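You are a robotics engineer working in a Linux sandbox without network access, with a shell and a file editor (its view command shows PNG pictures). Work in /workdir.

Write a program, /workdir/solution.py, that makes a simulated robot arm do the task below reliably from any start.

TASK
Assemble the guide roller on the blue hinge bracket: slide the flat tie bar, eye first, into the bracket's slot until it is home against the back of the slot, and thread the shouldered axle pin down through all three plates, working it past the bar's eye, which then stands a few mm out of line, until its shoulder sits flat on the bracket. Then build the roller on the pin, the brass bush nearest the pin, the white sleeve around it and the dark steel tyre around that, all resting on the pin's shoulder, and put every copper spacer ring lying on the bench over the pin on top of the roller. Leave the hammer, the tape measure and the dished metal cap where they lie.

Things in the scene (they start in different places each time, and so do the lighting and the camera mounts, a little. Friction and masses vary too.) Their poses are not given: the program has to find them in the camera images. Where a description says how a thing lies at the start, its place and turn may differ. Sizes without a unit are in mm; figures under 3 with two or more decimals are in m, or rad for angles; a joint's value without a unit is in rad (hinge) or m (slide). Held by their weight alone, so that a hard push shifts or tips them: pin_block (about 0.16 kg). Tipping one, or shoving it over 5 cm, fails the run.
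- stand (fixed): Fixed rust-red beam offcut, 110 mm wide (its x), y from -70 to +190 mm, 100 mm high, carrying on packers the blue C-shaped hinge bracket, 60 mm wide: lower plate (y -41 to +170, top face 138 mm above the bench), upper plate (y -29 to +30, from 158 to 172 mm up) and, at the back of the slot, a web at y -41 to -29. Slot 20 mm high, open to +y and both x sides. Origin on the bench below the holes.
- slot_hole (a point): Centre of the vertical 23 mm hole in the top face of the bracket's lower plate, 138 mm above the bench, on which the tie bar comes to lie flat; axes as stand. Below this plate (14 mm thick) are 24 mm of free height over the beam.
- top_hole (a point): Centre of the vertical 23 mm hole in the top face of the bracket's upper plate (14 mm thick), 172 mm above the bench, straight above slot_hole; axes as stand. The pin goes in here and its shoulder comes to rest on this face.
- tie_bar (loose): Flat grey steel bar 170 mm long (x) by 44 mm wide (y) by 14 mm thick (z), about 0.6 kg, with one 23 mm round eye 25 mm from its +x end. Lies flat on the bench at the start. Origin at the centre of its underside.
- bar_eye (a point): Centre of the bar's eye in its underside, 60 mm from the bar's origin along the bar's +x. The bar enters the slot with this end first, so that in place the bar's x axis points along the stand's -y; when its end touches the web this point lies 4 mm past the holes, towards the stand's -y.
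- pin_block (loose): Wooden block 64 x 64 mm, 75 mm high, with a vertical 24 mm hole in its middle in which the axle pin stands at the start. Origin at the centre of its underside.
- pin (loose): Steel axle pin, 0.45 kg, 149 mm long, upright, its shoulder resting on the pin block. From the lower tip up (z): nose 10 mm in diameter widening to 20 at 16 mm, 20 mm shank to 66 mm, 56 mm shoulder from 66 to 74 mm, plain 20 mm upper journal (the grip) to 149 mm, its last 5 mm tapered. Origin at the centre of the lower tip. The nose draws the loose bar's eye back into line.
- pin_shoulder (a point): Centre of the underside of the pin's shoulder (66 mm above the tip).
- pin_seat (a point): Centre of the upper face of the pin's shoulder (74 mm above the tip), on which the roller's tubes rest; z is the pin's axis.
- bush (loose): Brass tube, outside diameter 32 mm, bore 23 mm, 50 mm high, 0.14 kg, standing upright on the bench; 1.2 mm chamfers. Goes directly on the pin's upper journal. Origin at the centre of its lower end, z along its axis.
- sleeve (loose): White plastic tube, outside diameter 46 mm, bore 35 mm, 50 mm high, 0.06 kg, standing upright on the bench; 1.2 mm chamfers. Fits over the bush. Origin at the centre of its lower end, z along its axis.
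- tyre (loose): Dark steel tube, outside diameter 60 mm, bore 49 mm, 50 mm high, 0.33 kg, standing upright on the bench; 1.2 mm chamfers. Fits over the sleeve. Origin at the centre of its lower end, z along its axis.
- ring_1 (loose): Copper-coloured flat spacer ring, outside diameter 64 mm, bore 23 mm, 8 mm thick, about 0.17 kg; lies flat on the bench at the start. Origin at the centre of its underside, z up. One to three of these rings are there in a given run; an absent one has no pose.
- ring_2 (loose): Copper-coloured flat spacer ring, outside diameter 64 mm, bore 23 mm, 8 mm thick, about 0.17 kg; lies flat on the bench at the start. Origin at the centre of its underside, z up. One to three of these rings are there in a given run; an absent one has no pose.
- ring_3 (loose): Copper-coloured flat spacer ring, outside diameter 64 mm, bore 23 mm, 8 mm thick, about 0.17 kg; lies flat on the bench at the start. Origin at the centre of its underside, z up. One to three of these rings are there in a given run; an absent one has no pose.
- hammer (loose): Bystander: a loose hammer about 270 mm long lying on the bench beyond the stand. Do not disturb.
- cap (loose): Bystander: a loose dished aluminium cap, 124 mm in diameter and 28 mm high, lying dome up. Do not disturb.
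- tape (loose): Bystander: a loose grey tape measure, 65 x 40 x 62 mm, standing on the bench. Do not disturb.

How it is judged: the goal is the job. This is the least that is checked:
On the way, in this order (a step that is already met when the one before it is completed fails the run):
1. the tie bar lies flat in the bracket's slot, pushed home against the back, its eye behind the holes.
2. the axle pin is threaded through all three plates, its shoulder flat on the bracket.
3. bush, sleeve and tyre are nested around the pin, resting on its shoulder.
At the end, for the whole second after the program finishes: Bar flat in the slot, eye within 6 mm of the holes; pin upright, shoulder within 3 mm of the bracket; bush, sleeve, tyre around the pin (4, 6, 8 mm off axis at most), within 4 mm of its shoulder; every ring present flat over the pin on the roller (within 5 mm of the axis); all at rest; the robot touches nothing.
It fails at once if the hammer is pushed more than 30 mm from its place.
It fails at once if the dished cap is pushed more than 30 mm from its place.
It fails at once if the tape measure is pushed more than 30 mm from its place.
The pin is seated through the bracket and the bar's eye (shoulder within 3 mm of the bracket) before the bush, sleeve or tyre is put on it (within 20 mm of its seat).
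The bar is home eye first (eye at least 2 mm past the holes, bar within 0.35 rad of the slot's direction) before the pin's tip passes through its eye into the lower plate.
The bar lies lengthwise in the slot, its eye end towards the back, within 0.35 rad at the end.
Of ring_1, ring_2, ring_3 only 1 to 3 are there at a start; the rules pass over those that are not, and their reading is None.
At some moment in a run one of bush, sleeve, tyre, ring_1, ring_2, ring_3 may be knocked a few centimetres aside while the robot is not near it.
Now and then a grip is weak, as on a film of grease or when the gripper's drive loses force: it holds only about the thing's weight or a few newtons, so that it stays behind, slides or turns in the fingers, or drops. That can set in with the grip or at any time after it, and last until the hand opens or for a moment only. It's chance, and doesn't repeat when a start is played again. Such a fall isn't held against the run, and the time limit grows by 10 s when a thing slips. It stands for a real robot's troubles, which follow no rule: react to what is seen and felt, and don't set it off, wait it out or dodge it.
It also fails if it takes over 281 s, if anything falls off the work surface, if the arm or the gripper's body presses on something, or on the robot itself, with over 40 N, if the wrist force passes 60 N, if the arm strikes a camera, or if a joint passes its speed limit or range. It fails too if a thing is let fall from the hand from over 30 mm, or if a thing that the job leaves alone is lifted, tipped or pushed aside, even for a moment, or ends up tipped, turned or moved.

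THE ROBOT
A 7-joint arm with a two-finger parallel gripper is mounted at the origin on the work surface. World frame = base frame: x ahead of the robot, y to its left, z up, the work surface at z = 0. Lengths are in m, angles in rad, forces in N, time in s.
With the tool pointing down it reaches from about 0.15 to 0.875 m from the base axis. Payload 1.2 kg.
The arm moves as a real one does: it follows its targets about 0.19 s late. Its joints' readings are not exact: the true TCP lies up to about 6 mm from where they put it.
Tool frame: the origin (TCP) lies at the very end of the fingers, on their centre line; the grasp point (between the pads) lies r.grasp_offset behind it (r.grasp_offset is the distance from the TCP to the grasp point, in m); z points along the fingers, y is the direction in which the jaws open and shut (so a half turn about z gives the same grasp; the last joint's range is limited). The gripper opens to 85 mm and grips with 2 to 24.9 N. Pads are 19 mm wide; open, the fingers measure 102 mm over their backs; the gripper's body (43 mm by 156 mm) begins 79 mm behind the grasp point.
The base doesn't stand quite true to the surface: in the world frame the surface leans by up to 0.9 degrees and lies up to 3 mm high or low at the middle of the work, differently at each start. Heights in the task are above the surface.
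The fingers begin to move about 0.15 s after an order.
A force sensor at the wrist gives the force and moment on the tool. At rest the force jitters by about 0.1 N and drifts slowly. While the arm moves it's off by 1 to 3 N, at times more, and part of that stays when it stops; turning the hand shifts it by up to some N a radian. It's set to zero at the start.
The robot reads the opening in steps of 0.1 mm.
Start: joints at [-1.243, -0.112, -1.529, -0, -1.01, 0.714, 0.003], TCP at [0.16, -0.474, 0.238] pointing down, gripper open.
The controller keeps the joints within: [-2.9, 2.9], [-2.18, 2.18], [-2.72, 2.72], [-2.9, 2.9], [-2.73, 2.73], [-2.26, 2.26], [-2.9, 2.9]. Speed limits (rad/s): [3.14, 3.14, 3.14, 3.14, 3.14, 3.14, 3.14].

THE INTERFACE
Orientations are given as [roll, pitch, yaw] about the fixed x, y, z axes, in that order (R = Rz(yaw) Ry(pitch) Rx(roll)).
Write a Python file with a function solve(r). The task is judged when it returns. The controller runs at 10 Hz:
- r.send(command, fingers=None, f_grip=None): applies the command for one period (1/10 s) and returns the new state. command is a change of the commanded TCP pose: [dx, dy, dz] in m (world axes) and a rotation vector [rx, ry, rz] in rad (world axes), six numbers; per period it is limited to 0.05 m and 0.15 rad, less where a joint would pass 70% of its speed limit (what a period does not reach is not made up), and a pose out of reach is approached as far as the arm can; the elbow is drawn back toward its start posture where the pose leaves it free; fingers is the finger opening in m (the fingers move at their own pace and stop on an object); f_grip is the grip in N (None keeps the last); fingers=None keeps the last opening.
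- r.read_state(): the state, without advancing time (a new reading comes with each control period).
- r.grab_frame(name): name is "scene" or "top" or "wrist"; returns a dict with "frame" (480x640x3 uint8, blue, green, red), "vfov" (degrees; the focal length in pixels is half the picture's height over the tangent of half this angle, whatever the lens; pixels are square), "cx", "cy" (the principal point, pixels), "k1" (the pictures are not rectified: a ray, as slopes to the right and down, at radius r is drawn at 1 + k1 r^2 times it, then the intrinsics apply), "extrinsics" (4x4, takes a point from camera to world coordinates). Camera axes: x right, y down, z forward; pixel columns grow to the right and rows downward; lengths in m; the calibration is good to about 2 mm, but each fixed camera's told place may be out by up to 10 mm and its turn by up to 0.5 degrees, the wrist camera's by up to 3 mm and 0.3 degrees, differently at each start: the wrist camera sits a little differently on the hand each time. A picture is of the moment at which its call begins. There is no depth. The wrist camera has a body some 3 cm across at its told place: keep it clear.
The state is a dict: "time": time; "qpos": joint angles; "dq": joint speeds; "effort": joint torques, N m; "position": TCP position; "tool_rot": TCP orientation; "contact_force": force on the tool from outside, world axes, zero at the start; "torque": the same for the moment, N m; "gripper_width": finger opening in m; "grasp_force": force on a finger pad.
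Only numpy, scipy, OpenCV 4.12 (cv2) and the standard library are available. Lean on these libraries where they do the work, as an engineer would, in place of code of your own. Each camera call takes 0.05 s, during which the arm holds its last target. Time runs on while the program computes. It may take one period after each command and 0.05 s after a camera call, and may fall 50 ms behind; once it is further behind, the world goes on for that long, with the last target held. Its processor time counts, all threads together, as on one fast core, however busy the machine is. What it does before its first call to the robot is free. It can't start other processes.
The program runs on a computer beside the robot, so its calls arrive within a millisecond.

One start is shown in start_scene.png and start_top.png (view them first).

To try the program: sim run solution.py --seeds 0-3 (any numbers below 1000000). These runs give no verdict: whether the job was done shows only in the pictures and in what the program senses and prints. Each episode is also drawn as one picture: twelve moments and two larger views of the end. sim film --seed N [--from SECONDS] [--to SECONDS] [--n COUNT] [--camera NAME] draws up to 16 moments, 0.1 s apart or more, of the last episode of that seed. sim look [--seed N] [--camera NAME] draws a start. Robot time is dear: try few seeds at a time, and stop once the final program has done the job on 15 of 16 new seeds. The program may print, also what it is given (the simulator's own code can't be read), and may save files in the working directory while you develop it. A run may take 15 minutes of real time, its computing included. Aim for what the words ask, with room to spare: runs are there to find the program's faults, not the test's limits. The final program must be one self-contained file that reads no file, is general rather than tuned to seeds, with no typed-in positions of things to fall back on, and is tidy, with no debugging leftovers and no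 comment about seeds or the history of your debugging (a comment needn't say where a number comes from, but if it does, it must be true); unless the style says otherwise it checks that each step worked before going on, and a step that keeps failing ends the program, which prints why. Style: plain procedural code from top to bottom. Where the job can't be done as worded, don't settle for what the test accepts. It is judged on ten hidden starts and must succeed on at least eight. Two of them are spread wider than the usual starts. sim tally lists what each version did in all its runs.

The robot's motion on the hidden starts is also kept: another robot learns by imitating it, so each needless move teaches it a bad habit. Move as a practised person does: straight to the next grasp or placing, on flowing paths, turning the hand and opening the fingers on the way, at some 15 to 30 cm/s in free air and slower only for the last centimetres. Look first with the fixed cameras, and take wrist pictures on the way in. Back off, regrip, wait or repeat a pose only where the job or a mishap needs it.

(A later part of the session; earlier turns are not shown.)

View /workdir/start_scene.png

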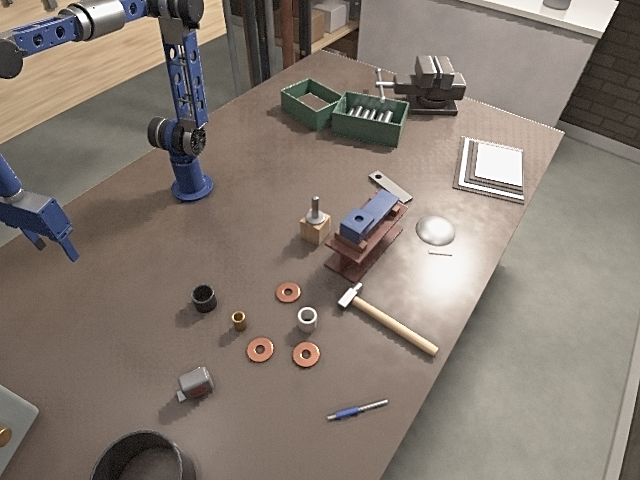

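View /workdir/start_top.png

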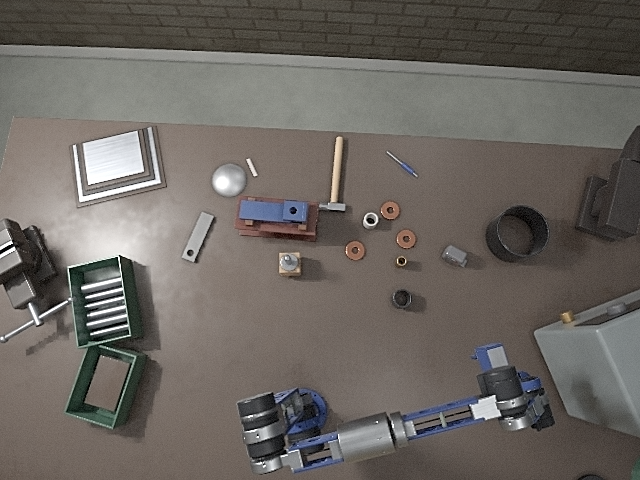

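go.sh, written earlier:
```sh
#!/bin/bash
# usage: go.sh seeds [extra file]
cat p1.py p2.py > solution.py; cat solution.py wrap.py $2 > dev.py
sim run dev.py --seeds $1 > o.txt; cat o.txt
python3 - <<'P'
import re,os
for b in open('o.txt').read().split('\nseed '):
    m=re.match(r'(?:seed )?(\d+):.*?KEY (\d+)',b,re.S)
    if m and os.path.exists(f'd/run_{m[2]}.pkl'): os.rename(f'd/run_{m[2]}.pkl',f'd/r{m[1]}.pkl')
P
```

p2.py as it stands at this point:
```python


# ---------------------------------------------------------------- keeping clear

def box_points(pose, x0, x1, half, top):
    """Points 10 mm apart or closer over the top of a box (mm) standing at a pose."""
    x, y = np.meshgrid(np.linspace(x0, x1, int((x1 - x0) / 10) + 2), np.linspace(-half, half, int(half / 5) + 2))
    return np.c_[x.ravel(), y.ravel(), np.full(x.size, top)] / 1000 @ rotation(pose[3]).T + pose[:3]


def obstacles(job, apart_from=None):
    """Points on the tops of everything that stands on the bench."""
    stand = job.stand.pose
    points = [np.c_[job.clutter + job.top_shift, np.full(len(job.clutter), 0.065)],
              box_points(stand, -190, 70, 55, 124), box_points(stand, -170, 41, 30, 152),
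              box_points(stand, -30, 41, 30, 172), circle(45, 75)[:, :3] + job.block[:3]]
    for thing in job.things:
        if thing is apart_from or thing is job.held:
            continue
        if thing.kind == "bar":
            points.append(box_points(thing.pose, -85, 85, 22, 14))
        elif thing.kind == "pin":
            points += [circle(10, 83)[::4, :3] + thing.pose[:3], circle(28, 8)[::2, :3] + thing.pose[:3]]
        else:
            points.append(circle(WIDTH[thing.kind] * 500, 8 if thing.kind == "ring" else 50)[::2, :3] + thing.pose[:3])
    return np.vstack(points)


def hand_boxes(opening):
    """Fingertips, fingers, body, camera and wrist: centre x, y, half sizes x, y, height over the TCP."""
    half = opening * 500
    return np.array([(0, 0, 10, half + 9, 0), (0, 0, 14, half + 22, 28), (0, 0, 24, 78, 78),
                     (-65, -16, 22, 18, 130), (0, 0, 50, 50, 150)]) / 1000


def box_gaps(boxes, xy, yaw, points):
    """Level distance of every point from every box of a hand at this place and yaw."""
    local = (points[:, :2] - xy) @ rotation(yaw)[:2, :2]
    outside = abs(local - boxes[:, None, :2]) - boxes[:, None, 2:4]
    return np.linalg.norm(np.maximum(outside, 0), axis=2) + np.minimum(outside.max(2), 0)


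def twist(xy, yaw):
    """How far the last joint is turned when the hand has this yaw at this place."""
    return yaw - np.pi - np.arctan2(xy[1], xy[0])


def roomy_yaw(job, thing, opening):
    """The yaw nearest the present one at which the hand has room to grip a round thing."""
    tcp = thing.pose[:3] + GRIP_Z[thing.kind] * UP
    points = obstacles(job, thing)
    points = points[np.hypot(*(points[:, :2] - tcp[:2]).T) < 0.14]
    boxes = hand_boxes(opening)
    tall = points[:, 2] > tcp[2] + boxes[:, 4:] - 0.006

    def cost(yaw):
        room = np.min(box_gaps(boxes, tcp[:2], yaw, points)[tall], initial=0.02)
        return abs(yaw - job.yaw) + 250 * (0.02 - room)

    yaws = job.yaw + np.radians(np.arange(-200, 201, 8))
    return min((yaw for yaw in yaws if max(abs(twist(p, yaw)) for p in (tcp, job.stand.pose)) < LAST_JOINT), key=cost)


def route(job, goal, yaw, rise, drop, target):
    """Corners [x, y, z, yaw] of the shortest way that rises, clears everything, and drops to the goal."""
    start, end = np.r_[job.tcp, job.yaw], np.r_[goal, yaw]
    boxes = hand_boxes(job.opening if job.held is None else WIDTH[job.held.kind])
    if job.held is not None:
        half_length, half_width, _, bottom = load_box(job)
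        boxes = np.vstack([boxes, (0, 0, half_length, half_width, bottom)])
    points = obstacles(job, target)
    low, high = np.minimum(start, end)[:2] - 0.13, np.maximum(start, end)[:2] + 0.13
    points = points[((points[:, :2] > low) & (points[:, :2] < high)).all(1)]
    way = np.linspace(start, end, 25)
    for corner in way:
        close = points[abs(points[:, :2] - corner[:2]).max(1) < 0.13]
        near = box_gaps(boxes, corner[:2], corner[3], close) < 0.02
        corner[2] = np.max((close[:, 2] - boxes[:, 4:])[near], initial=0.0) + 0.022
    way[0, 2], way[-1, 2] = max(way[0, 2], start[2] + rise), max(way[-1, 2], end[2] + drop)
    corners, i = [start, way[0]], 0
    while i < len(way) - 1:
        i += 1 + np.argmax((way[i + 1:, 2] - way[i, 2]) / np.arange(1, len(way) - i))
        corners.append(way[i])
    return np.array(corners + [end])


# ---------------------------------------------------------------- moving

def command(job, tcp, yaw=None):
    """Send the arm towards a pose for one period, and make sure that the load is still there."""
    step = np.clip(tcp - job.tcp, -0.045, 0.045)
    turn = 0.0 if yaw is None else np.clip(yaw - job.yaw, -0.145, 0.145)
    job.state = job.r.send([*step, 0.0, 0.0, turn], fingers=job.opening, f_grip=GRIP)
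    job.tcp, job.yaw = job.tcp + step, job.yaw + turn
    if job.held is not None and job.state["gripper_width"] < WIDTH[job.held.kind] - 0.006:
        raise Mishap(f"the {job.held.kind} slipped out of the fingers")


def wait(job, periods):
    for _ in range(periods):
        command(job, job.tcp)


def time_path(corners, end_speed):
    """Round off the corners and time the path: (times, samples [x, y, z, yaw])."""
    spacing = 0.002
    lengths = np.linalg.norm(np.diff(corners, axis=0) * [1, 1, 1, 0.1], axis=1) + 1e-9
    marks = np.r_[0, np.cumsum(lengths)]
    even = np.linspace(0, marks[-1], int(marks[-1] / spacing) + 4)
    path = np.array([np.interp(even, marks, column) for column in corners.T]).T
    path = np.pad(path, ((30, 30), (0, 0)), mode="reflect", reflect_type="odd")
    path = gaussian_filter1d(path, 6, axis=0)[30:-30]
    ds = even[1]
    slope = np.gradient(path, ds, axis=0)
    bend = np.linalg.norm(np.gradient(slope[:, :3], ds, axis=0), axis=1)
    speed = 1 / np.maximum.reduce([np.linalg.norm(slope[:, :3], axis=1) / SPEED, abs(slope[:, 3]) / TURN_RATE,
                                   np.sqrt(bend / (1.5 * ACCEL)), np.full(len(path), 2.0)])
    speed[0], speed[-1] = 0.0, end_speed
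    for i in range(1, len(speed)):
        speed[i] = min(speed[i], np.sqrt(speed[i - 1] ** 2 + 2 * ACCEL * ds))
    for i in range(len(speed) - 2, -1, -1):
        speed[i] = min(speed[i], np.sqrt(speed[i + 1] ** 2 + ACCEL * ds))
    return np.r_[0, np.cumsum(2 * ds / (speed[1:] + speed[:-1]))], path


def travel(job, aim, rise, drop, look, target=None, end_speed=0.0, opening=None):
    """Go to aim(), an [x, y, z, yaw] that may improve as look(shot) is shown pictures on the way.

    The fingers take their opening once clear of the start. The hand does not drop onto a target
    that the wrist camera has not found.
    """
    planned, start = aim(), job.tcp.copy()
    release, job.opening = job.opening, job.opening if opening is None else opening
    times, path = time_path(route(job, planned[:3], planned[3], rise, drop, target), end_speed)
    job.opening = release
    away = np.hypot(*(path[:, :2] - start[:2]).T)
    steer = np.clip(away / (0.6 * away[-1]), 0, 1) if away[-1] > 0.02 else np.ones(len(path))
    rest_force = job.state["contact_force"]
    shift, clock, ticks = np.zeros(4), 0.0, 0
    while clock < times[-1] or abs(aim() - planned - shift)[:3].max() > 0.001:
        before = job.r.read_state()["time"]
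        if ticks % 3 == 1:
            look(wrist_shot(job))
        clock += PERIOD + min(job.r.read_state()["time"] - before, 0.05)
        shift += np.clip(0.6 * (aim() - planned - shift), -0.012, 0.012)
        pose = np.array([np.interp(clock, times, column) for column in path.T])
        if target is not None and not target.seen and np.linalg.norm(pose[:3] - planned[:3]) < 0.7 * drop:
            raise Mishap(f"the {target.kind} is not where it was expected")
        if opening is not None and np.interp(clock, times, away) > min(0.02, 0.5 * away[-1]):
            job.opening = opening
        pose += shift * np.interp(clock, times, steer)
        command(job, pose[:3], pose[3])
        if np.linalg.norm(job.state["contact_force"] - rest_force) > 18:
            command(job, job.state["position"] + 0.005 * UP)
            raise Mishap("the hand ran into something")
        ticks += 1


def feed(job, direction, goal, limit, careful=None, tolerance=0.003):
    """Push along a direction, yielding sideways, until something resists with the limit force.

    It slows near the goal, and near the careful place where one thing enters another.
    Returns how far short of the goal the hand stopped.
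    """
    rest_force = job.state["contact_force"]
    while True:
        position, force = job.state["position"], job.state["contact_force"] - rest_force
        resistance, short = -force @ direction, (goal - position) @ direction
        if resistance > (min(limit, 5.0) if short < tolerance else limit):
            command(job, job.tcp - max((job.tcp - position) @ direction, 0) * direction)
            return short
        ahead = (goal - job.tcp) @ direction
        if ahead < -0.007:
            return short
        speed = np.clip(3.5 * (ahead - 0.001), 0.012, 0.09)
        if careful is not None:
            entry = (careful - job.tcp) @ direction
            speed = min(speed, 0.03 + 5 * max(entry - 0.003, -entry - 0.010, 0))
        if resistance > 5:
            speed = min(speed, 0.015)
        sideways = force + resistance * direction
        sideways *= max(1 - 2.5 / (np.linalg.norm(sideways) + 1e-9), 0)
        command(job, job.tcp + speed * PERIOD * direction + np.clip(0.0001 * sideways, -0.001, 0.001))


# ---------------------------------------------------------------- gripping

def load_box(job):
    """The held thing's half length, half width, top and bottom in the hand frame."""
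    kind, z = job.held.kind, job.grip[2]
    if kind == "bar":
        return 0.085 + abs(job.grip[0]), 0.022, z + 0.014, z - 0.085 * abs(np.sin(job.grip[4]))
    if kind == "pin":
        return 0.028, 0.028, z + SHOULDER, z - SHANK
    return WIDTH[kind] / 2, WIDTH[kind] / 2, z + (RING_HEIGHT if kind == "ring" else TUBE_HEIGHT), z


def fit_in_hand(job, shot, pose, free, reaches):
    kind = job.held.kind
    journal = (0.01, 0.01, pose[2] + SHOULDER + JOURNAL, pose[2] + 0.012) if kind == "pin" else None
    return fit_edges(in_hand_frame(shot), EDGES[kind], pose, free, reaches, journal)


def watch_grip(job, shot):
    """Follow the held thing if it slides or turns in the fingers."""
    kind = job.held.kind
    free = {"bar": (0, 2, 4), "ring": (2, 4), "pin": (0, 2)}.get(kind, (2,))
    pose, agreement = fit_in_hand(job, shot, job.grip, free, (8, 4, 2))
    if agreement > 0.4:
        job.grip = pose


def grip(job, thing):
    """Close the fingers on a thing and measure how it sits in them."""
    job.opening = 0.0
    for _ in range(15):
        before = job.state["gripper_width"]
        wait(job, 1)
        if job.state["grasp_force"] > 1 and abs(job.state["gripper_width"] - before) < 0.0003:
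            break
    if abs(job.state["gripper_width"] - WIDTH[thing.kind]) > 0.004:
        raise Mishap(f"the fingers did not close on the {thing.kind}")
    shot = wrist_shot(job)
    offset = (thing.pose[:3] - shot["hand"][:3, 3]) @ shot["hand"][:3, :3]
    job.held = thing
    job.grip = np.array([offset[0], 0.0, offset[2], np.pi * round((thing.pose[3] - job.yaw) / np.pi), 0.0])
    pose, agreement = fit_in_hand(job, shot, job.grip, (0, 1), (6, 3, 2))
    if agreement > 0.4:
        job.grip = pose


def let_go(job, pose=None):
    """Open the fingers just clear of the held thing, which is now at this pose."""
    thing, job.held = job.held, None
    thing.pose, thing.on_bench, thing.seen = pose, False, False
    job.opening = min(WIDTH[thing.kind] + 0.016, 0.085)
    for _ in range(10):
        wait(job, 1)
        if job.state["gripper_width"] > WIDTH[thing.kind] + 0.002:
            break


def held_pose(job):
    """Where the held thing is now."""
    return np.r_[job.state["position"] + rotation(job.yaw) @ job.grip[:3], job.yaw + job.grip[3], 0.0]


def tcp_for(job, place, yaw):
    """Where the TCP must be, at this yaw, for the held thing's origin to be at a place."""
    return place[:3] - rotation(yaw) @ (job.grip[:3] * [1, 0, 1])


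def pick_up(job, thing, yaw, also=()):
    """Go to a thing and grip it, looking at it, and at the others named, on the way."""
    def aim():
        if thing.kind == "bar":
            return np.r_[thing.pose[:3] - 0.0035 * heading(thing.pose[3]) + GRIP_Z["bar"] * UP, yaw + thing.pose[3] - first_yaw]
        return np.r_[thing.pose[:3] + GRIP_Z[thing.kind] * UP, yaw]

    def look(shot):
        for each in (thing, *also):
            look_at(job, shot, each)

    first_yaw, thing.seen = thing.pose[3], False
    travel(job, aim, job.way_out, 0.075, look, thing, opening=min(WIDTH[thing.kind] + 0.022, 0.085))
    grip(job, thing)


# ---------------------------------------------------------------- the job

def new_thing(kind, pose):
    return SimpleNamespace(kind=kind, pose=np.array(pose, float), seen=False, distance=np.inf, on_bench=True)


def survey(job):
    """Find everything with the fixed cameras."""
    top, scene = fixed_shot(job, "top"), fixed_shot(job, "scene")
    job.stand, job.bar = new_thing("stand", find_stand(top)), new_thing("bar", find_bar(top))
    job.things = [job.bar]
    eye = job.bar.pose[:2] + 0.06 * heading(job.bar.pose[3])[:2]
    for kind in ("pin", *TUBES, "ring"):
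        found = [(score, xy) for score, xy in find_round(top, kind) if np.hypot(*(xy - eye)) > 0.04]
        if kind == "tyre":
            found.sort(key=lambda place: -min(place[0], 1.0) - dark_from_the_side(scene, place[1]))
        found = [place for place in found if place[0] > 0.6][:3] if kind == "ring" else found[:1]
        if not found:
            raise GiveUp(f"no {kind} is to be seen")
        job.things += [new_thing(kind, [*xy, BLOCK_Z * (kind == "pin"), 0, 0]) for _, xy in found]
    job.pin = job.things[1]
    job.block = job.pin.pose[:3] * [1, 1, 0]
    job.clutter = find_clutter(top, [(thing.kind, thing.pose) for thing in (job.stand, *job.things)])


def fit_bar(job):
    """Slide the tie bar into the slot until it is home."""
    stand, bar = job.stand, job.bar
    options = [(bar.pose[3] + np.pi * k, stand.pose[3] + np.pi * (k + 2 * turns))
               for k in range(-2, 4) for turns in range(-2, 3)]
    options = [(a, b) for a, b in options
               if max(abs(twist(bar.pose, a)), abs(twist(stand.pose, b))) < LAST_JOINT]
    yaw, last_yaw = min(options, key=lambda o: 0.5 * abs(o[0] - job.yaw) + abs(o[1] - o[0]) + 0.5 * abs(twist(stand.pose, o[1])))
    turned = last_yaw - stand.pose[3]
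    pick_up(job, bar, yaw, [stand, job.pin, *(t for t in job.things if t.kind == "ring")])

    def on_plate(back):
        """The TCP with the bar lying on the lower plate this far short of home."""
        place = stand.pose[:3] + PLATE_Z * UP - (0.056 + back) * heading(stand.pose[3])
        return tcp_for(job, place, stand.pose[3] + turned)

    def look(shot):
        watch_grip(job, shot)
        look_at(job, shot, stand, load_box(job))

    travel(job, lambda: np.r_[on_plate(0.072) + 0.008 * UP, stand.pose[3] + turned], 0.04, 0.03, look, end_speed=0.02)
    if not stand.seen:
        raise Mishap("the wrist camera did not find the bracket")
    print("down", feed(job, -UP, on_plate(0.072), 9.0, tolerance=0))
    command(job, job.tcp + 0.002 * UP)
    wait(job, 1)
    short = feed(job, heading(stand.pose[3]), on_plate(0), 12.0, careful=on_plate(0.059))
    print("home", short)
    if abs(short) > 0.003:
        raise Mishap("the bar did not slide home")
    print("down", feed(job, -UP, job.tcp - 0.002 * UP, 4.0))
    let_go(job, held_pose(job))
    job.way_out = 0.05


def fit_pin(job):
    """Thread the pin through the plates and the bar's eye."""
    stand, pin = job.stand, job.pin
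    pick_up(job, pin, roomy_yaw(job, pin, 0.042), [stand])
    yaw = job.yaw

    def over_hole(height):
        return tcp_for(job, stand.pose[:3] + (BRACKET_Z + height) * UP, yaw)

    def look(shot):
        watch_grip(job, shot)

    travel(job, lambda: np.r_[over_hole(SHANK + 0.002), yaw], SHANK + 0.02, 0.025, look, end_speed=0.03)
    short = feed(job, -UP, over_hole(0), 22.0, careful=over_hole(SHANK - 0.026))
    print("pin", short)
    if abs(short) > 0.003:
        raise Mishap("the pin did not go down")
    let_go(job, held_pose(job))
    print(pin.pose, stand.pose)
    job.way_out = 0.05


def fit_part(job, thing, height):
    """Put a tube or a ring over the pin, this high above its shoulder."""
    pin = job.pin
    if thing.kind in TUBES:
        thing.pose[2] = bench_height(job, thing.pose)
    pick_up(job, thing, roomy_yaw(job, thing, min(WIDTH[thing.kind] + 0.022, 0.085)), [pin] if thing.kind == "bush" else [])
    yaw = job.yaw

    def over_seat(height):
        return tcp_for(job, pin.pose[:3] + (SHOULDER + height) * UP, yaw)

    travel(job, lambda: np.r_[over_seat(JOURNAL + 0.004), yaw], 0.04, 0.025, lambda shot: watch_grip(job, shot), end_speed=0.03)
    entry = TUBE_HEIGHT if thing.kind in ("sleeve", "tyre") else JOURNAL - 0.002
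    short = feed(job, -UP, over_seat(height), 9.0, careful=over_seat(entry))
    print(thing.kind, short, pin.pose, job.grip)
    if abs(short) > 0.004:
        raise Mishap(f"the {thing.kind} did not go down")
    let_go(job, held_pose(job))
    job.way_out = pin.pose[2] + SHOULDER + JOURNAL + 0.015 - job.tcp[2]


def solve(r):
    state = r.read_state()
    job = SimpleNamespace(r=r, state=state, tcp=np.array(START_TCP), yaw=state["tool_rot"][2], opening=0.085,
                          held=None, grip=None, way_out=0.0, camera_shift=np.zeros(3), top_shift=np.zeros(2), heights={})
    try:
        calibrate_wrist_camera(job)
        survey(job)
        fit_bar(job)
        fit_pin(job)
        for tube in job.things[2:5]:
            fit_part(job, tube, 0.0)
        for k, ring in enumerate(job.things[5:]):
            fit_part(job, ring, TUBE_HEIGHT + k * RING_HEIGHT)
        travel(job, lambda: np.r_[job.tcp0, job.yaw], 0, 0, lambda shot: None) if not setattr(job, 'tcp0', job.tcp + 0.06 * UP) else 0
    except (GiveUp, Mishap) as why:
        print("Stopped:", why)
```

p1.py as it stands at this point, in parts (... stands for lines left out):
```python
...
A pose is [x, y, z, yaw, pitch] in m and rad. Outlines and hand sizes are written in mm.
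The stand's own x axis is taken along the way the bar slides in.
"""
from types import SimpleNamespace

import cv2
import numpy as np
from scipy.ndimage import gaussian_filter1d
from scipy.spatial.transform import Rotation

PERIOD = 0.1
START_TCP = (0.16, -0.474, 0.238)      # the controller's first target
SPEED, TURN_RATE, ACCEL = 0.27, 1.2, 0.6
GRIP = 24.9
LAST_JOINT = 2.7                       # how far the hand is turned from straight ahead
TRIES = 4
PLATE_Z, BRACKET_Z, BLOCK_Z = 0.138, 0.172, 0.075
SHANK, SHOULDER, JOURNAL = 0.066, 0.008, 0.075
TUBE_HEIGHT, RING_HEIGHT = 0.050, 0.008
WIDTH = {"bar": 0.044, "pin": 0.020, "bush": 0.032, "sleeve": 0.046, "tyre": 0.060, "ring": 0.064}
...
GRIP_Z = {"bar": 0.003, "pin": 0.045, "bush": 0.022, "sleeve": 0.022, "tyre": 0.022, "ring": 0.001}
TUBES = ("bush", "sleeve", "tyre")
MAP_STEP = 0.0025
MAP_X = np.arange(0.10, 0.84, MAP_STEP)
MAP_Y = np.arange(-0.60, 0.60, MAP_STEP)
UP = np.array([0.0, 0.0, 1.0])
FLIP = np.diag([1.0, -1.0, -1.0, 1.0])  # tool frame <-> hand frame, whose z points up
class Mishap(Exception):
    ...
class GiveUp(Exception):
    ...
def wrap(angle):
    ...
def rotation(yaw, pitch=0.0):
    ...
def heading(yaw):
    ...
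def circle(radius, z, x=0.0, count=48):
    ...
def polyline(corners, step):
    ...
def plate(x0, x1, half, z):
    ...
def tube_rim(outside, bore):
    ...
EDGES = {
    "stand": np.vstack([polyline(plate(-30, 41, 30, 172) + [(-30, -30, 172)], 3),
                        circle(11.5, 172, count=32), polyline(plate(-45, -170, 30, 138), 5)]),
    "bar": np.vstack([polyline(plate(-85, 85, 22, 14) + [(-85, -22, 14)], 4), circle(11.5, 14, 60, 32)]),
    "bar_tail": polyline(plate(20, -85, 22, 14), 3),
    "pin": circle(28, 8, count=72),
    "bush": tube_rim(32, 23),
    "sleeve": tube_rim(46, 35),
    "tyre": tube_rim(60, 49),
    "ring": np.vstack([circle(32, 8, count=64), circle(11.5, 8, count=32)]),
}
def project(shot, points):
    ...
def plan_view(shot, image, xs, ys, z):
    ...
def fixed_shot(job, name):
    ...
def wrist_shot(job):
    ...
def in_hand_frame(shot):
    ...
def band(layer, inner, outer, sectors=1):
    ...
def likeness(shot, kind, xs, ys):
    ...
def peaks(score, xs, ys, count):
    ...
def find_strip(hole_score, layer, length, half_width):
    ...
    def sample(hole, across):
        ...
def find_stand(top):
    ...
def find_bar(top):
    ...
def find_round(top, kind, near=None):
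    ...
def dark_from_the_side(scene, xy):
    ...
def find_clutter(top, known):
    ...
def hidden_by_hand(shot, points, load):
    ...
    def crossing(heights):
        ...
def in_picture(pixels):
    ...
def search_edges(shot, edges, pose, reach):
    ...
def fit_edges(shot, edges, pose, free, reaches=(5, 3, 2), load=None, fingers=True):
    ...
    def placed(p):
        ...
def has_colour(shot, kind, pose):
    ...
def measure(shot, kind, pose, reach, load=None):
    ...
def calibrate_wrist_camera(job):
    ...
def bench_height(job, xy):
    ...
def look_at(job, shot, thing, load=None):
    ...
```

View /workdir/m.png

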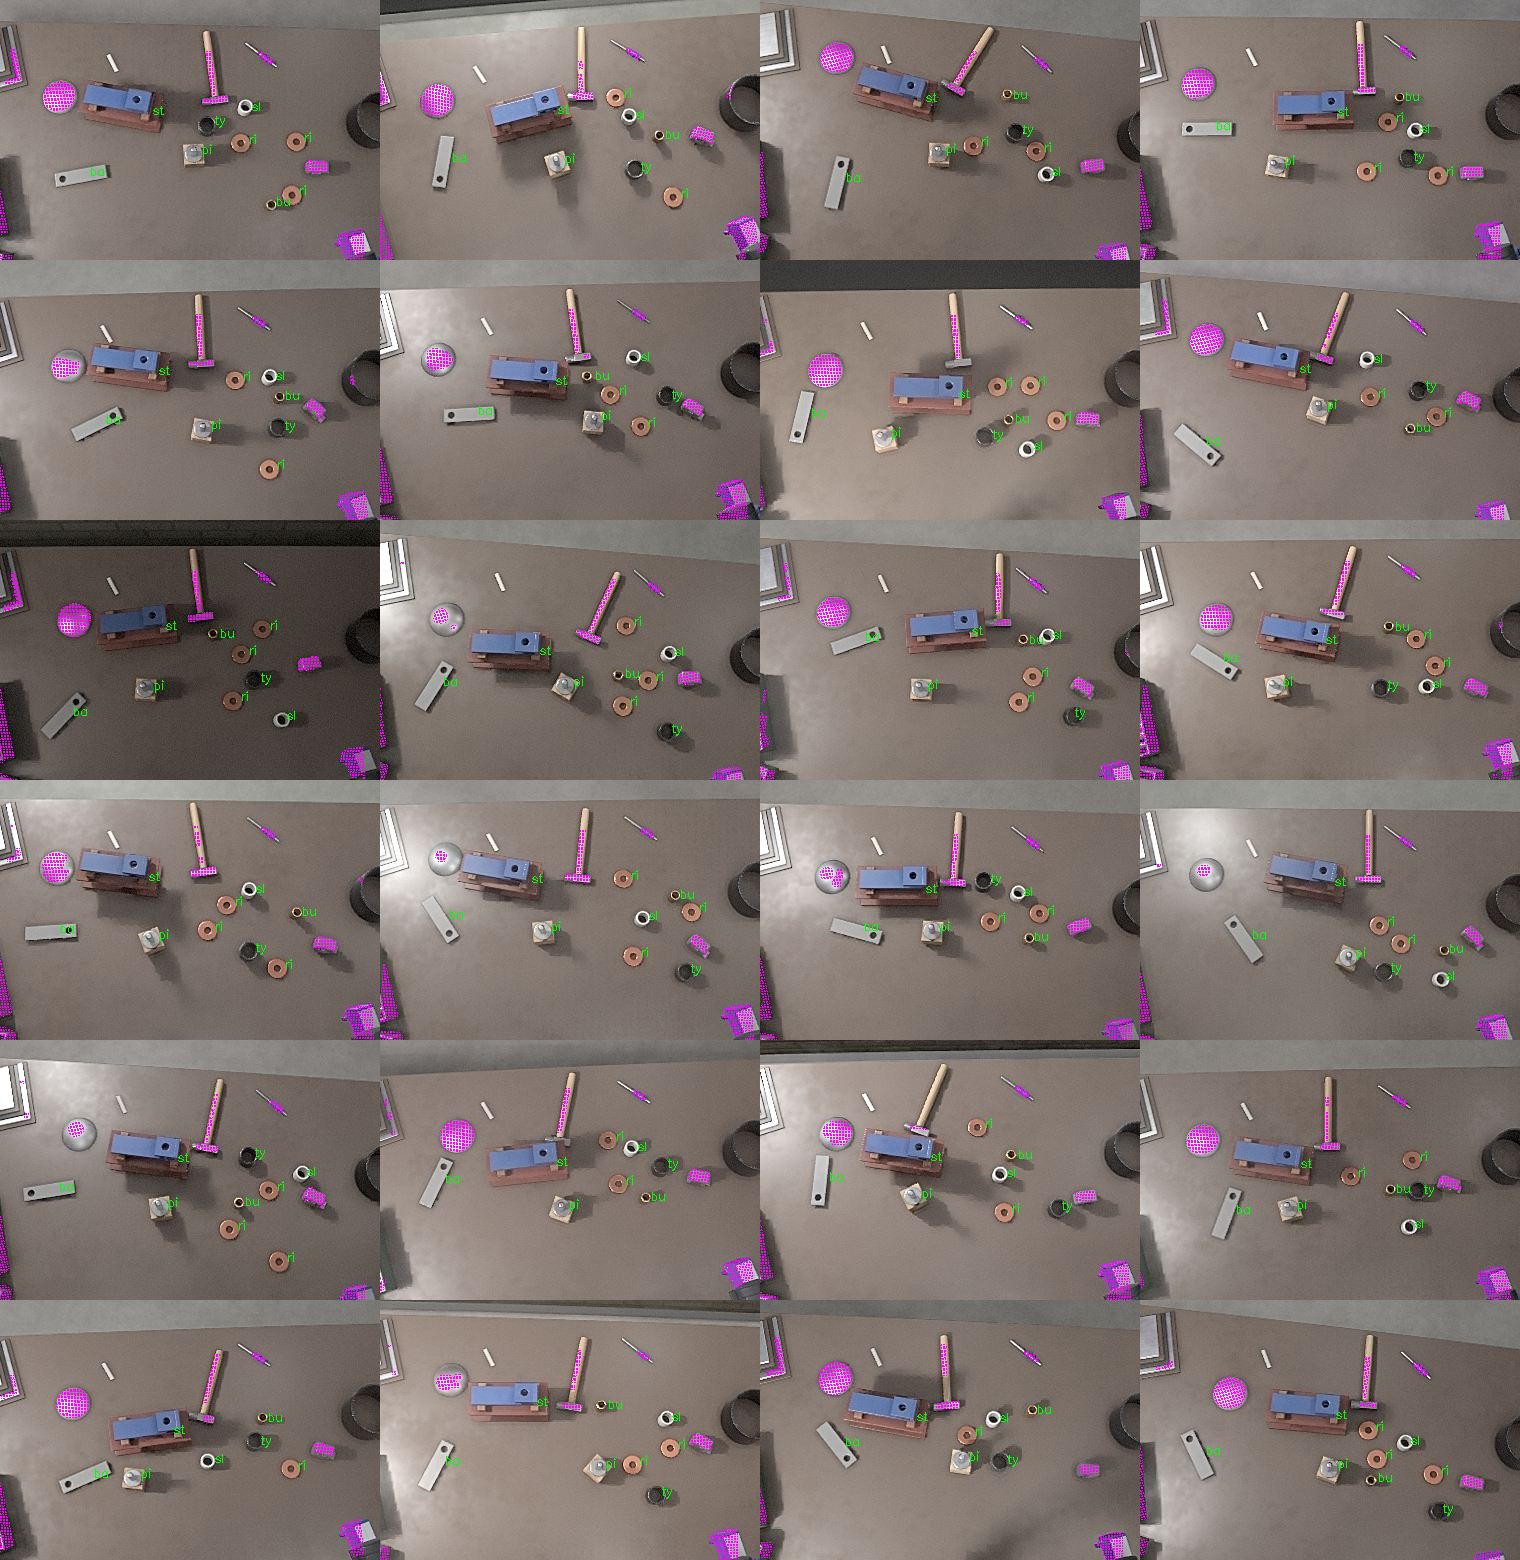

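```bash
cd /workdir; cat > x_touch.py <<'E'
def _solve(r):
    state = r.read_state()
    job = SimpleNamespace(r=r, state=state, tcp=np.array(START_TCP), yaw=state["tool_rot"][2], opening=0.085,
                          held=None, grip=None, way_out=0.0, camera_shift=np.zeros(3), top_shift=np.zeros(2), heights={})
    calibrate_wrist_camera(job); survey(job); st=job.stand; print(job.camera_shift)
    travel(job,lambda:np.r_[st.pose[:3]+.16*UP-.08*heading(st.pose[3]),np.pi],0,.05,lambda s:look_at(job,s,st),opening=.02)
    wait(job,4); look_at(job,wrist_shot(job),st); print(st.pose)
    job.tcp0=0
    command(job,job.tcp-.014*UP); wait(job,4)
    for i in range(40):
        command(job,job.tcp-.0005*UP); s=job.state
        print('%.1f %.1f'%((job.tcp[2]-st.pose[2]-.138)*1e3,(s['position'][2]-st.pose[2]-.138)*1e3),s['contact_force'].round(1))
        if s['contact_force'][2]>14: break
    for i in range(8):
        wait(job,1); s=job.state
        print('hold %.1f %.1f'%((job.tcp[2]-st.pose[2]-.138)*1e3,(s['position'][2]-st.pose[2]-.138)*1e3),s['contact_force'].round(1))
E
./go.sh 0-1 x_touch.py
```

```text
seed 0: ran (11.43 s, 0.73 s of it while the program computed)
  peaks (forces smoothed over 0.04 s; joint_speed as a share of its limit): {'wrist_N': 16.67, 'joint_speed': 0.27}
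  printed:
    [-0.002  -0.0006 -0.0004]
    [0.6187 0.1284 0.004  4.5721 0.    ]
    7.5 8.4 [-0.9 -0.1 -0.2]
    7.0 8.3 [-1.1 -0.2 -0.3]
    6.5 7.9 [-1.  -0.3 -0.2]
    6.0 7.6 [-0.9 -0.2 -0.2]
    5.5 7.0 [-1.  -0.3 -0.1]
    5.0 6.4 [-1.  -0.4 -0. ]
    4.5 5.8 [-1.1 -0.1 -0. ]
    4.0 5.3 [-0.9 -0.2 -0. ]
    3.5 4.8 [-1.2 -0.1 -0.1]
    3.0 4.3 [-1.1  0.   0. ]
    2.5 3.8 [-1.  -0.4 -0.2]
    2.0 3.3 [-1.3 -0.  -0. ]
    1.5 2.8 [-1.   0.1 -0.2]
    1.0 2.3 [-1.  -0.2 -0.3]
    0.5 1.8 [-0.9 -0.3 -0.2]
    -0.0 1.3 [-0.7 -0.2 -0.2]
    -0.5 0.9 [-0.7 -0.2 -0.2]
    -1.0 0.3 [-0.7  0.1 -0.2]
    -1.5 -0.2 [-0.8 -0.1 -0.1]
    -2.0 -0.6 [-0.6  0.  -0.2]
    -2.5 -1.1 [-0.9 -0.3  1. ]
    -3.0 -1.1 [-0.7 -0.2  1.3]
    -3.5 -1.2 [-0.7 -0.2  2.3]
    -4.0 -1.2 [-1.  -0.6  3.8]
    -4.5 -1.2 [-1.9 -0.8  5.9]
    -5.0 -1.2 [-2.1 -0.7  7.1]
    -5.5 -1.2 [-2.4 -1.   7.8]
    -6.0 -1.2 [-2.6 -1.   9. ]
    -6.5 -1.3 [-3.  -1.2  9.9]
    -7.0 -1.3 [-3.4 -1.3 10.8]
    -7.5 -1.3 [-3.6 -1.4 11.9]
    -8.0 -1.3 [-4.  -1.5 12.8]
    -8.5 -1.3 [-4.3 -1.7 13.8]
    -9.0 -1.3 [-4.6 -1.7 14.8]
    hold -9.0 -1.3 [-4.8 -2.  15.6]
    hold -9.0 -1.3 [-4.9 -2.  15.8]
    hold -9.0 -1.4 [-5.  -1.9 16. ]
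    hold -9.0 -1.3 [-5.1 -2.  16. ]
    hold -9.0 -1.4 [-5.1 -2.1 16.1]
    hold -9.0 -1.3 [-5.2 -2.  16. ]
    hold -9.0 -1.3 [-5.1 -2.  16. ]
    hold -9.0 -1.3 [-5.1 -2.2 16.1]
    KEY 2296353 T 10.1333
seed 1: ran (11.14 s, 0.79 s of it while the program computed)
  peaks (forces smoothed over 0.04 s; joint_speed as a share of its limit): {'wrist_N': 15.89, 'joint_speed': 0.25}
  printed:
    [-0.0017  0.0023  0.0001]
    [ 0.6405  0.0176 -0.0018  4.9178  0.    ]
    7.9 9.0 [0.  0.8 0.2]
    7.4 8.8 [0.3 0.6 0.2]
    6.9 8.4 [-0.   0.8  0.2]
    6.4 7.9 [0.1 0.6 0.2]
    5.9 7.3 [0.  0.8 0.1]
    5.4 6.8 [-0.   0.8  0.2]
    4.9 6.3 [-0.3  0.9 -0. ]
    4.4 5.8 [0.  1.  0.1]
    3.9 5.3 [0.1 0.9 0.1]
    3.4 4.8 [0.3 0.8 0.2]
    2.9 4.3 [0.3 0.7 0.3]
    2.4 3.8 [ 0.2  1.  -0. ]
    1.9 3.3 [0.5 1.1 0.1]
    1.4 2.8 [0.6 0.9 0.1]
    0.9 2.3 [0.3 0.7 0.2]
    0.4 1.8 [ 0.3  0.6 -0. ]
    -0.1 1.3 [0.1 0.8 0.2]
    -0.6 0.8 [-0.1  0.7  0.3]
    -1.1 0.3 [-0.1  0.7  0.2]
    -1.6 -0.2 [0.1 0.6 0.2]
    -2.1 -0.7 [0.3 0.6 0.5]
    -2.6 -1.2 [0.2 0.9 0.3]
    -3.1 -1.4 [0.2 0.5 1.8]
    -3.6 -1.4 [-0.2  0.4  2.9]
    -4.1 -1.4 [-0.5  0.5  4.6]
    -4.6 -1.5 [-1.2  0.5  6.3]
    -5.1 -1.5 [-1.2  0.4  7.4]
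    -5.6 -1.5 [-1.8  0.5  8.3]
    -6.1 -1.5 [-2.1  0.4  9.3]
    -6.6 -1.5 [-2.4  0.3 10.4]
    -7.1 -1.5 [-2.6  0.3 11.3]
    -7.6 -1.5 [-2.9  0.3 12.4]
    -8.1 -1.6 [-3.4  0.2 13.4]
    -8.6 -1.6 [-3.6  0.2 14.2]
    hold -8.6 -1.6 [-3.8  0.2 15.2]
    hold -8.6 -1.6 [-4.1  0.2 15.4]
    hold -8.6 -1.6 [-4.1  0.1 15.5]
    hold -8.6 -1.6 [-4.2  0.1 15.5]
    hold -8.6 -1.6 [-4.   0.2 15.5]
    hold -8.6 -1.6 [-4.   0.1 15.6]
    hold -8.6 -1.6 [-4.1  0.1 15.9]
    hold -8.6 -1.6 [-4.1  0.2 15.7]
    KEY 2421742 T 9.8417
seed 0 drawn, picture: /workdir/pics/film_29_0.png
seed 1 drawn, picture: /workdir/pics/film_29_1.png
2 run
```

```bash
cd /workdir; sed -i 's/, 3\.7)/, 2.4)/g; s/, 28\.7)/, 27.4)/g' p1.py; sed -i 's/if ahead < -0.007:/if short < -0.005 or ahead < -0.02:/' p2.py
cat > show.py <<'E'
import pickle,sys,numpy as np
np.set_printoptions(precision=1,suppress=True,linewidth=200)
log,shots,notes=pickle.load(open(f'd/r{sys.argv[1]}.pkl','rb'));a,b=float(sys.argv[2]),float(sys.argv[3]);mode=sys.argv[4] if len(sys.argv)>4 else 'ln'
ev=[]
if 'l' in mode: ev+=[(s['time'],'%s d%s F%s w%.1f/%.0f g%.0f q7 %.1f'%(s['position']*1e3,(s['position']-c[:3])*1e3,s['contact_force'],s['gripper_width']*1e3,f*1e3,s['grasp_force'],s['qpos'][6])) for c,f,s in log]
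if 'n' in mode: ev+=[(n[0],'      '+' '.join(map(str,n[1:]))) for n in notes]
for t,x in sorted(ev,key=lambda e:e[0]):
    if a<=t<=b: print('%.2f'%t,x)
E
time ./go.sh 0
```

```text
seed 0: ran (5.64 s, 0.69 s of it while the program computed)
  peaks (forces smoothed over 0.04 s; joint_speed as a share of its limit): {'wrist_N': 2.04, 'joint_speed': 0.38}
  printed:
    Stopped: the bar is not where it was expected
    KEY 2296353 T 4.3417
seed 0 drawn, picture: /workdir/pics/film_30_0.png
1 run

real	0m13.066s
user	0m0.053s
sys	0m0.014s
```

```bash
cd /workdir; python3 show.py 0 0 5; cat > pics.py <<'E'
import pickle,sys,numpy as np,cv2
log,shots,notes=pickle.load(open(f'd/r{sys.argv[1]}.pkl','rb'));a,b=float(sys.argv[2]),float(sys.argv[3]);N=int(sys.argv[4]) if len(sys.argv)>4 else 12
S=[(s['time'],cv2.imdecode(f['frame'],1)) for n,s,f in shots if a<=s['time']<=b]
S=[S[i] for i in np.unique(np.linspace(0,len(S)-1,N).round().astype(int))]
I=[cv2.resize(cv2.putText(i,'%.2f'%t,(5,25),0,.9,(0,255,255),2),(480,360),interpolation=cv2.INTER_AREA) for t,i in S]
while len(I)%3: I.append(I[0]*0)
cv2.imwrite('m.png',np.vstack([np.hstack(I[i:i+3]) for i in range(0,len(I),3)]))
E
python3 pics.py 0 1 5 9
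```

View /workdir/m.png

```text
0.94 [ 160.  -470.6  233.8] d[-0.9  0.6 -3.6] F[-0.1 -0.4 -0.2] w84.6/85 g0 q7 0.0
0.99       ring [ 353.5 -375.5   -2.8    0.     0. ]
1.09 [ 160.3 -470.4  235.3] d[ -5.1 -14.1   0.9] F[ 0.  -0.5 -0. ] w84.6/85 g0 q7 0.0
1.19 [ 158.8 -465.5  235.1] d[-11.8 -26.    4. ] F[-0.3 -0.5 -0.2] w84.6/66 g0 q7 0.0
1.29 [ 164.4 -451.7  233.3] d[-13.1 -34.8   6.8] F[-1.3 -0.9 -0.1] w81.8/66 g0 q7 0.0
1.34       ring [ 353.6 -375.8   -2.6    0.     0. ]
1.44 [ 175.7 -422.9  228.8] d[-13.5 -43.9  10. ] F[ 0.3 -0.2 -0.2] w67.7/66 g0 q7 0.1
1.54 [ 180.9 -402.7  224.4] d[-16.  -49.1  10.7] F[-0.4  0.5 -0.1] w66.2/66 g0 q7 0.1
1.64 [ 189.8 -373.4  219.1] d[-15.  -45.1  10.5] F[2.  0.8 0.9] w66.0/66 g0 q7 0.2
1.69       ring [ 355.  -376.5   -3.9    0.     0. ]
1.79 [ 201.8 -336.8  212. ] d[-14.7 -46.6  11.2] F[-1.1  0.5 -0.5] w66.0/66 g0 q7 0.2
1.89 [ 207.  -316.1  207.1] d[-17.2 -51.2  11.3] F[-0.2 -0.5  0.2] w66.0/66 g0 q7 0.3
1.99 [ 218.1 -284.1  201.3] d[-13.9 -44.5  10.7] F[ 0.8  1.1 -0.2] w66.0/66 g0 q7 0.4
2.04       ring [ 356.5 -377.8   -6.1    0.     0. ]
2.14 [ 228.6 -248.5  194.1] d[-15.1 -46.9  11.2] F[-1.1  0.2 -0.3] w66.0/66 g0 q7 0.4
2.24 [ 235.1 -228.   189.2] d[-16.3 -51.7  11.3] F[-0.2 -1.1  0.2] w66.0/66 g0 q7 0.5
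2.34 [ 244.8 -195.9  183.4] d[-14.5 -45.   10.7] F[-0.1  0.7 -0.5] w66.0/66 g0 q7 0.6
2.49 [ 255.3 -160.3  176.1] d[-15.6 -47.5  11.1] F[-1.3 -0.6 -0.8] w66.0/66 g0 q7 0.7
2.59 [ 262.9 -139.7  171.1] d[-15.8 -52.2  11.2] F[-1.  -0.8 -0.2] w66.0/66 g0 q7 0.8
2.69 [ 273.2 -108.3  165.4] d[-13.3 -46.1  10.6] F[-0.6 -0.3 -0.4] w66.0/66 g0 q7 0.9
2.84 [282.3 -72.4 158.1] d[-15.8 -48.2  11. ] F[-0.4 -0.9 -0.4] w66.0/66 g0 q7 1.1
2.94 [289.2 -51.4 153.7] d[-16.7 -52.5  11.7] F[ 0.5 -0.2 -0.1] w66.0/66 g0 q7 1.2
3.04 [300.2 -19.7 148.3] d[-13.5 -46.2  11.4] F[-0.  -0.8  0.7] w66.0/66 g0 q7 1.2
3.09       pin [473.3 -48.7  72.7   0.    0. ]
3.19 [309.6  15.8 140.2] d[-15.8 -48.7  11. ] F[-0.1 -1.1  0.5] w66.0/66 g0 q7 1.4
3.29 [314.3  36.1 133. ] d[-18.8 -53.7   9. ] F[-0.3 -0.6 -0.6] w66.0/66 g0 q7 1.5
3.39 [324.6  67.9 127.2] d[-16.4 -47.3   8.2] F[-0. -1.  0.] w66.0/66 g0 q7 1.5
3.54 [334.1 103.7 119.9] d[-18.6 -49.5   8.6] F[ 0.4 -0.9 -1. ] w66.0/66 g0 q7 1.6
3.64 [342.2 123.9 115. ] d[-18.2 -54.7   8.8] F[ 0.1 -2.1 -1.4] w66.0/66 g0 q7 1.7
3.74 [351.5 155.  109.7] d[-16.7 -48.9   8.7] F[ 0.2 -1.  -0.3] w66.0/66 g0 q7 1.8
3.89 [361.  192.1 102.4] d[-18.8 -49.7   9. ] F[ 0.4 -0.3 -0.6] w66.0/66 g0 q7 1.8
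3.99 [369.  214.2  97.5] d[-18.  -50.8   8.8] F[-0.3  0.7  0.5] w66.0/66 g0 q7 1.9
4.09 [378.7 242.   92.4] d[-14.5 -43.4   7.8] F[ 0.7 -0.8 -0.1] w66.0/66 g0 q7 1.9
4.24 [386.2 275.   85.7] d[-14.3 -34.    7.8] F[ 0.1 -0.5  0.4] w66.0/66 g0 q7 2.0
4.34 [390.8 290.8  81.2] d[-11.8 -25.2  12.2] F[-0.5 -0.4 -0.6] w66.0/66 g0 q7 2.0
```

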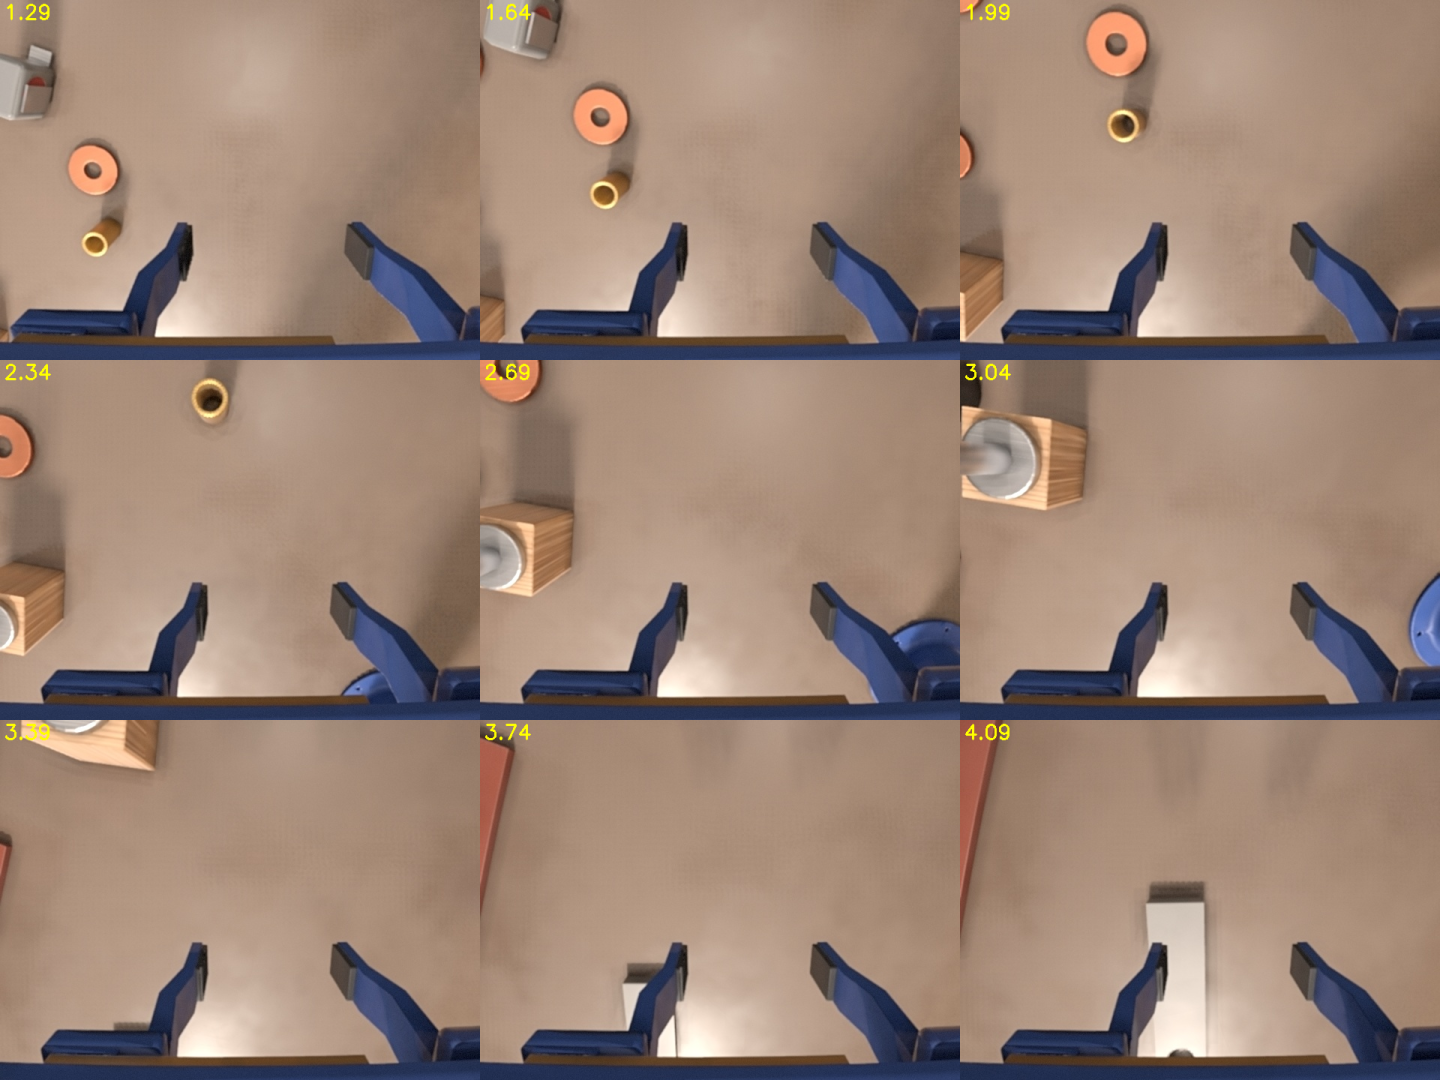

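```bash
cd /workdir; python3 - <<'E'
s=open('p2.py').read()
def rep(a,b):
    global s
    assert a in s,a
    s=s.replace(a,b)
rep("def route(job, goal, yaw, rise, drop, target):","def route(job, goal, yaw, rise, drop, target, via):")
rep('''    points = obstacles(job, target)
    low, high = np.minimum(start, end)[:2] - 0.13, np.maximum(start, end)[:2] + 0.13
    points = points[((points[:, :2] > low) & (points[:, :2] < high)).all(1)]
    way = np.linspace(start, end, 25)
''','''    points = obstacles(job, target)
    share = np.linspace(0, 1, 41)
    way = start + share[:, None] * (end - start)
    if via is not None:
        first, second = np.hypot(*(via - start[:3])[:2]), np.hypot(*(goal - via)[:2])
        way[:, :2] = CubicSpline([0, first / (first + second), 1], [start[:2], via[:2], end[:2]])(share)
''')
rep('''+ 0.022
    way[0, 2]''','''+ 0.022
        if via is not None and np.hypot(*(corner[:2] - via[:2])) < 0.1:
            corner[2] = max(corner[2], via[2])
    way[0, 2]''')
rep('''    corners, i = [start, way[0]], 0
    while i < len(way) - 1:
        i += 1 + np.argmax((way[i + 1:, 2] - way[i, 2]) / np.arange(1, len(way) - i))
        corners.append(way[i])
    return np.array(corners + [end])''','''    crests = [0]
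    while crests[-1] < len(way) - 1:
        i = crests[-1]
        crests.append(i + 1 + np.argmax((way[i + 1:, 2] - way[i, 2]) / np.arange(1, len(way) - i)))
    way[:, 2] = np.interp(share, share[crests], way[crests, 2])
    return np.vstack([start, way, end])''')
rep("end_speed=0.0, opening=None):","end_speed=0.0, opening=None, via=None):")
rep("rise, drop, target), end_speed)","rise, drop, target, via), end_speed)")
rep("if ticks % 3 == 1:","if ticks % (2 if times[-1] - clock < 1.6 else 3) == 1:")
rep("< 0.7 * drop:","< 0.04:")
rep("def pick_up(job, thing, yaw, also=()):","def pick_up(job, thing, yaw, also=(), via=None):")
rep("travel(job, aim, job.way_out, 0.075, look, thing, opening=min(WIDTH[thing.kind] + 0.022, 0.085))","drop = 0.11 if thing.kind == \"bar\" else 0.075\n    travel(job, aim, job.way_out, drop, look, thing, opening=min(WIDTH[thing.kind] + 0.022, 0.085), via=via)")
rep('''if t.kind == "ring")])''','''if t.kind == "ring")], via)''')
rep('''    turned = last_yaw - stand.pose[3]
''','''    turned = last_yaw - stand.pose[3]
    via = stand.pose[:3] * [0.85, 0.85, 0] - 0.04 * heading(stand.pose[3]) + (BRACKET_Z + 0.08) * UP
''')
rep("0.5 * abs(twist(stand.pose, o[1])))","0.7 * np.cos(o[0] - bar.pose[3]))")
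open('p2.py','w').write(s)
E
sed -i 's/^from scipy.ndimage/from scipy.interpolate import CubicSpline\nfrom scipy.ndimage/' p1.py; time ./go.sh 0
```

```text
seed 0: ran (23.8 s, 0.85 s of it while the program computed)
  peaks (forces smoothed over 0.04 s; joint_speed as a share of its limit): {'wrist_N': 10.41, 'joint_speed': 0.48}
  printed:
    down 0.0017559392330695756
    home -0.0022927138396568814
    down 0.004616619103477104
    pin -0.006329173570087221
    Stopped: the pin did not go down
    KEY 2296353 T 22.45
seed 0 drawn, picture: /workdir/pics/film_31_0.png
1 run

real	0m44.027s
user	0m0.049s
sys	0m0.016s
```

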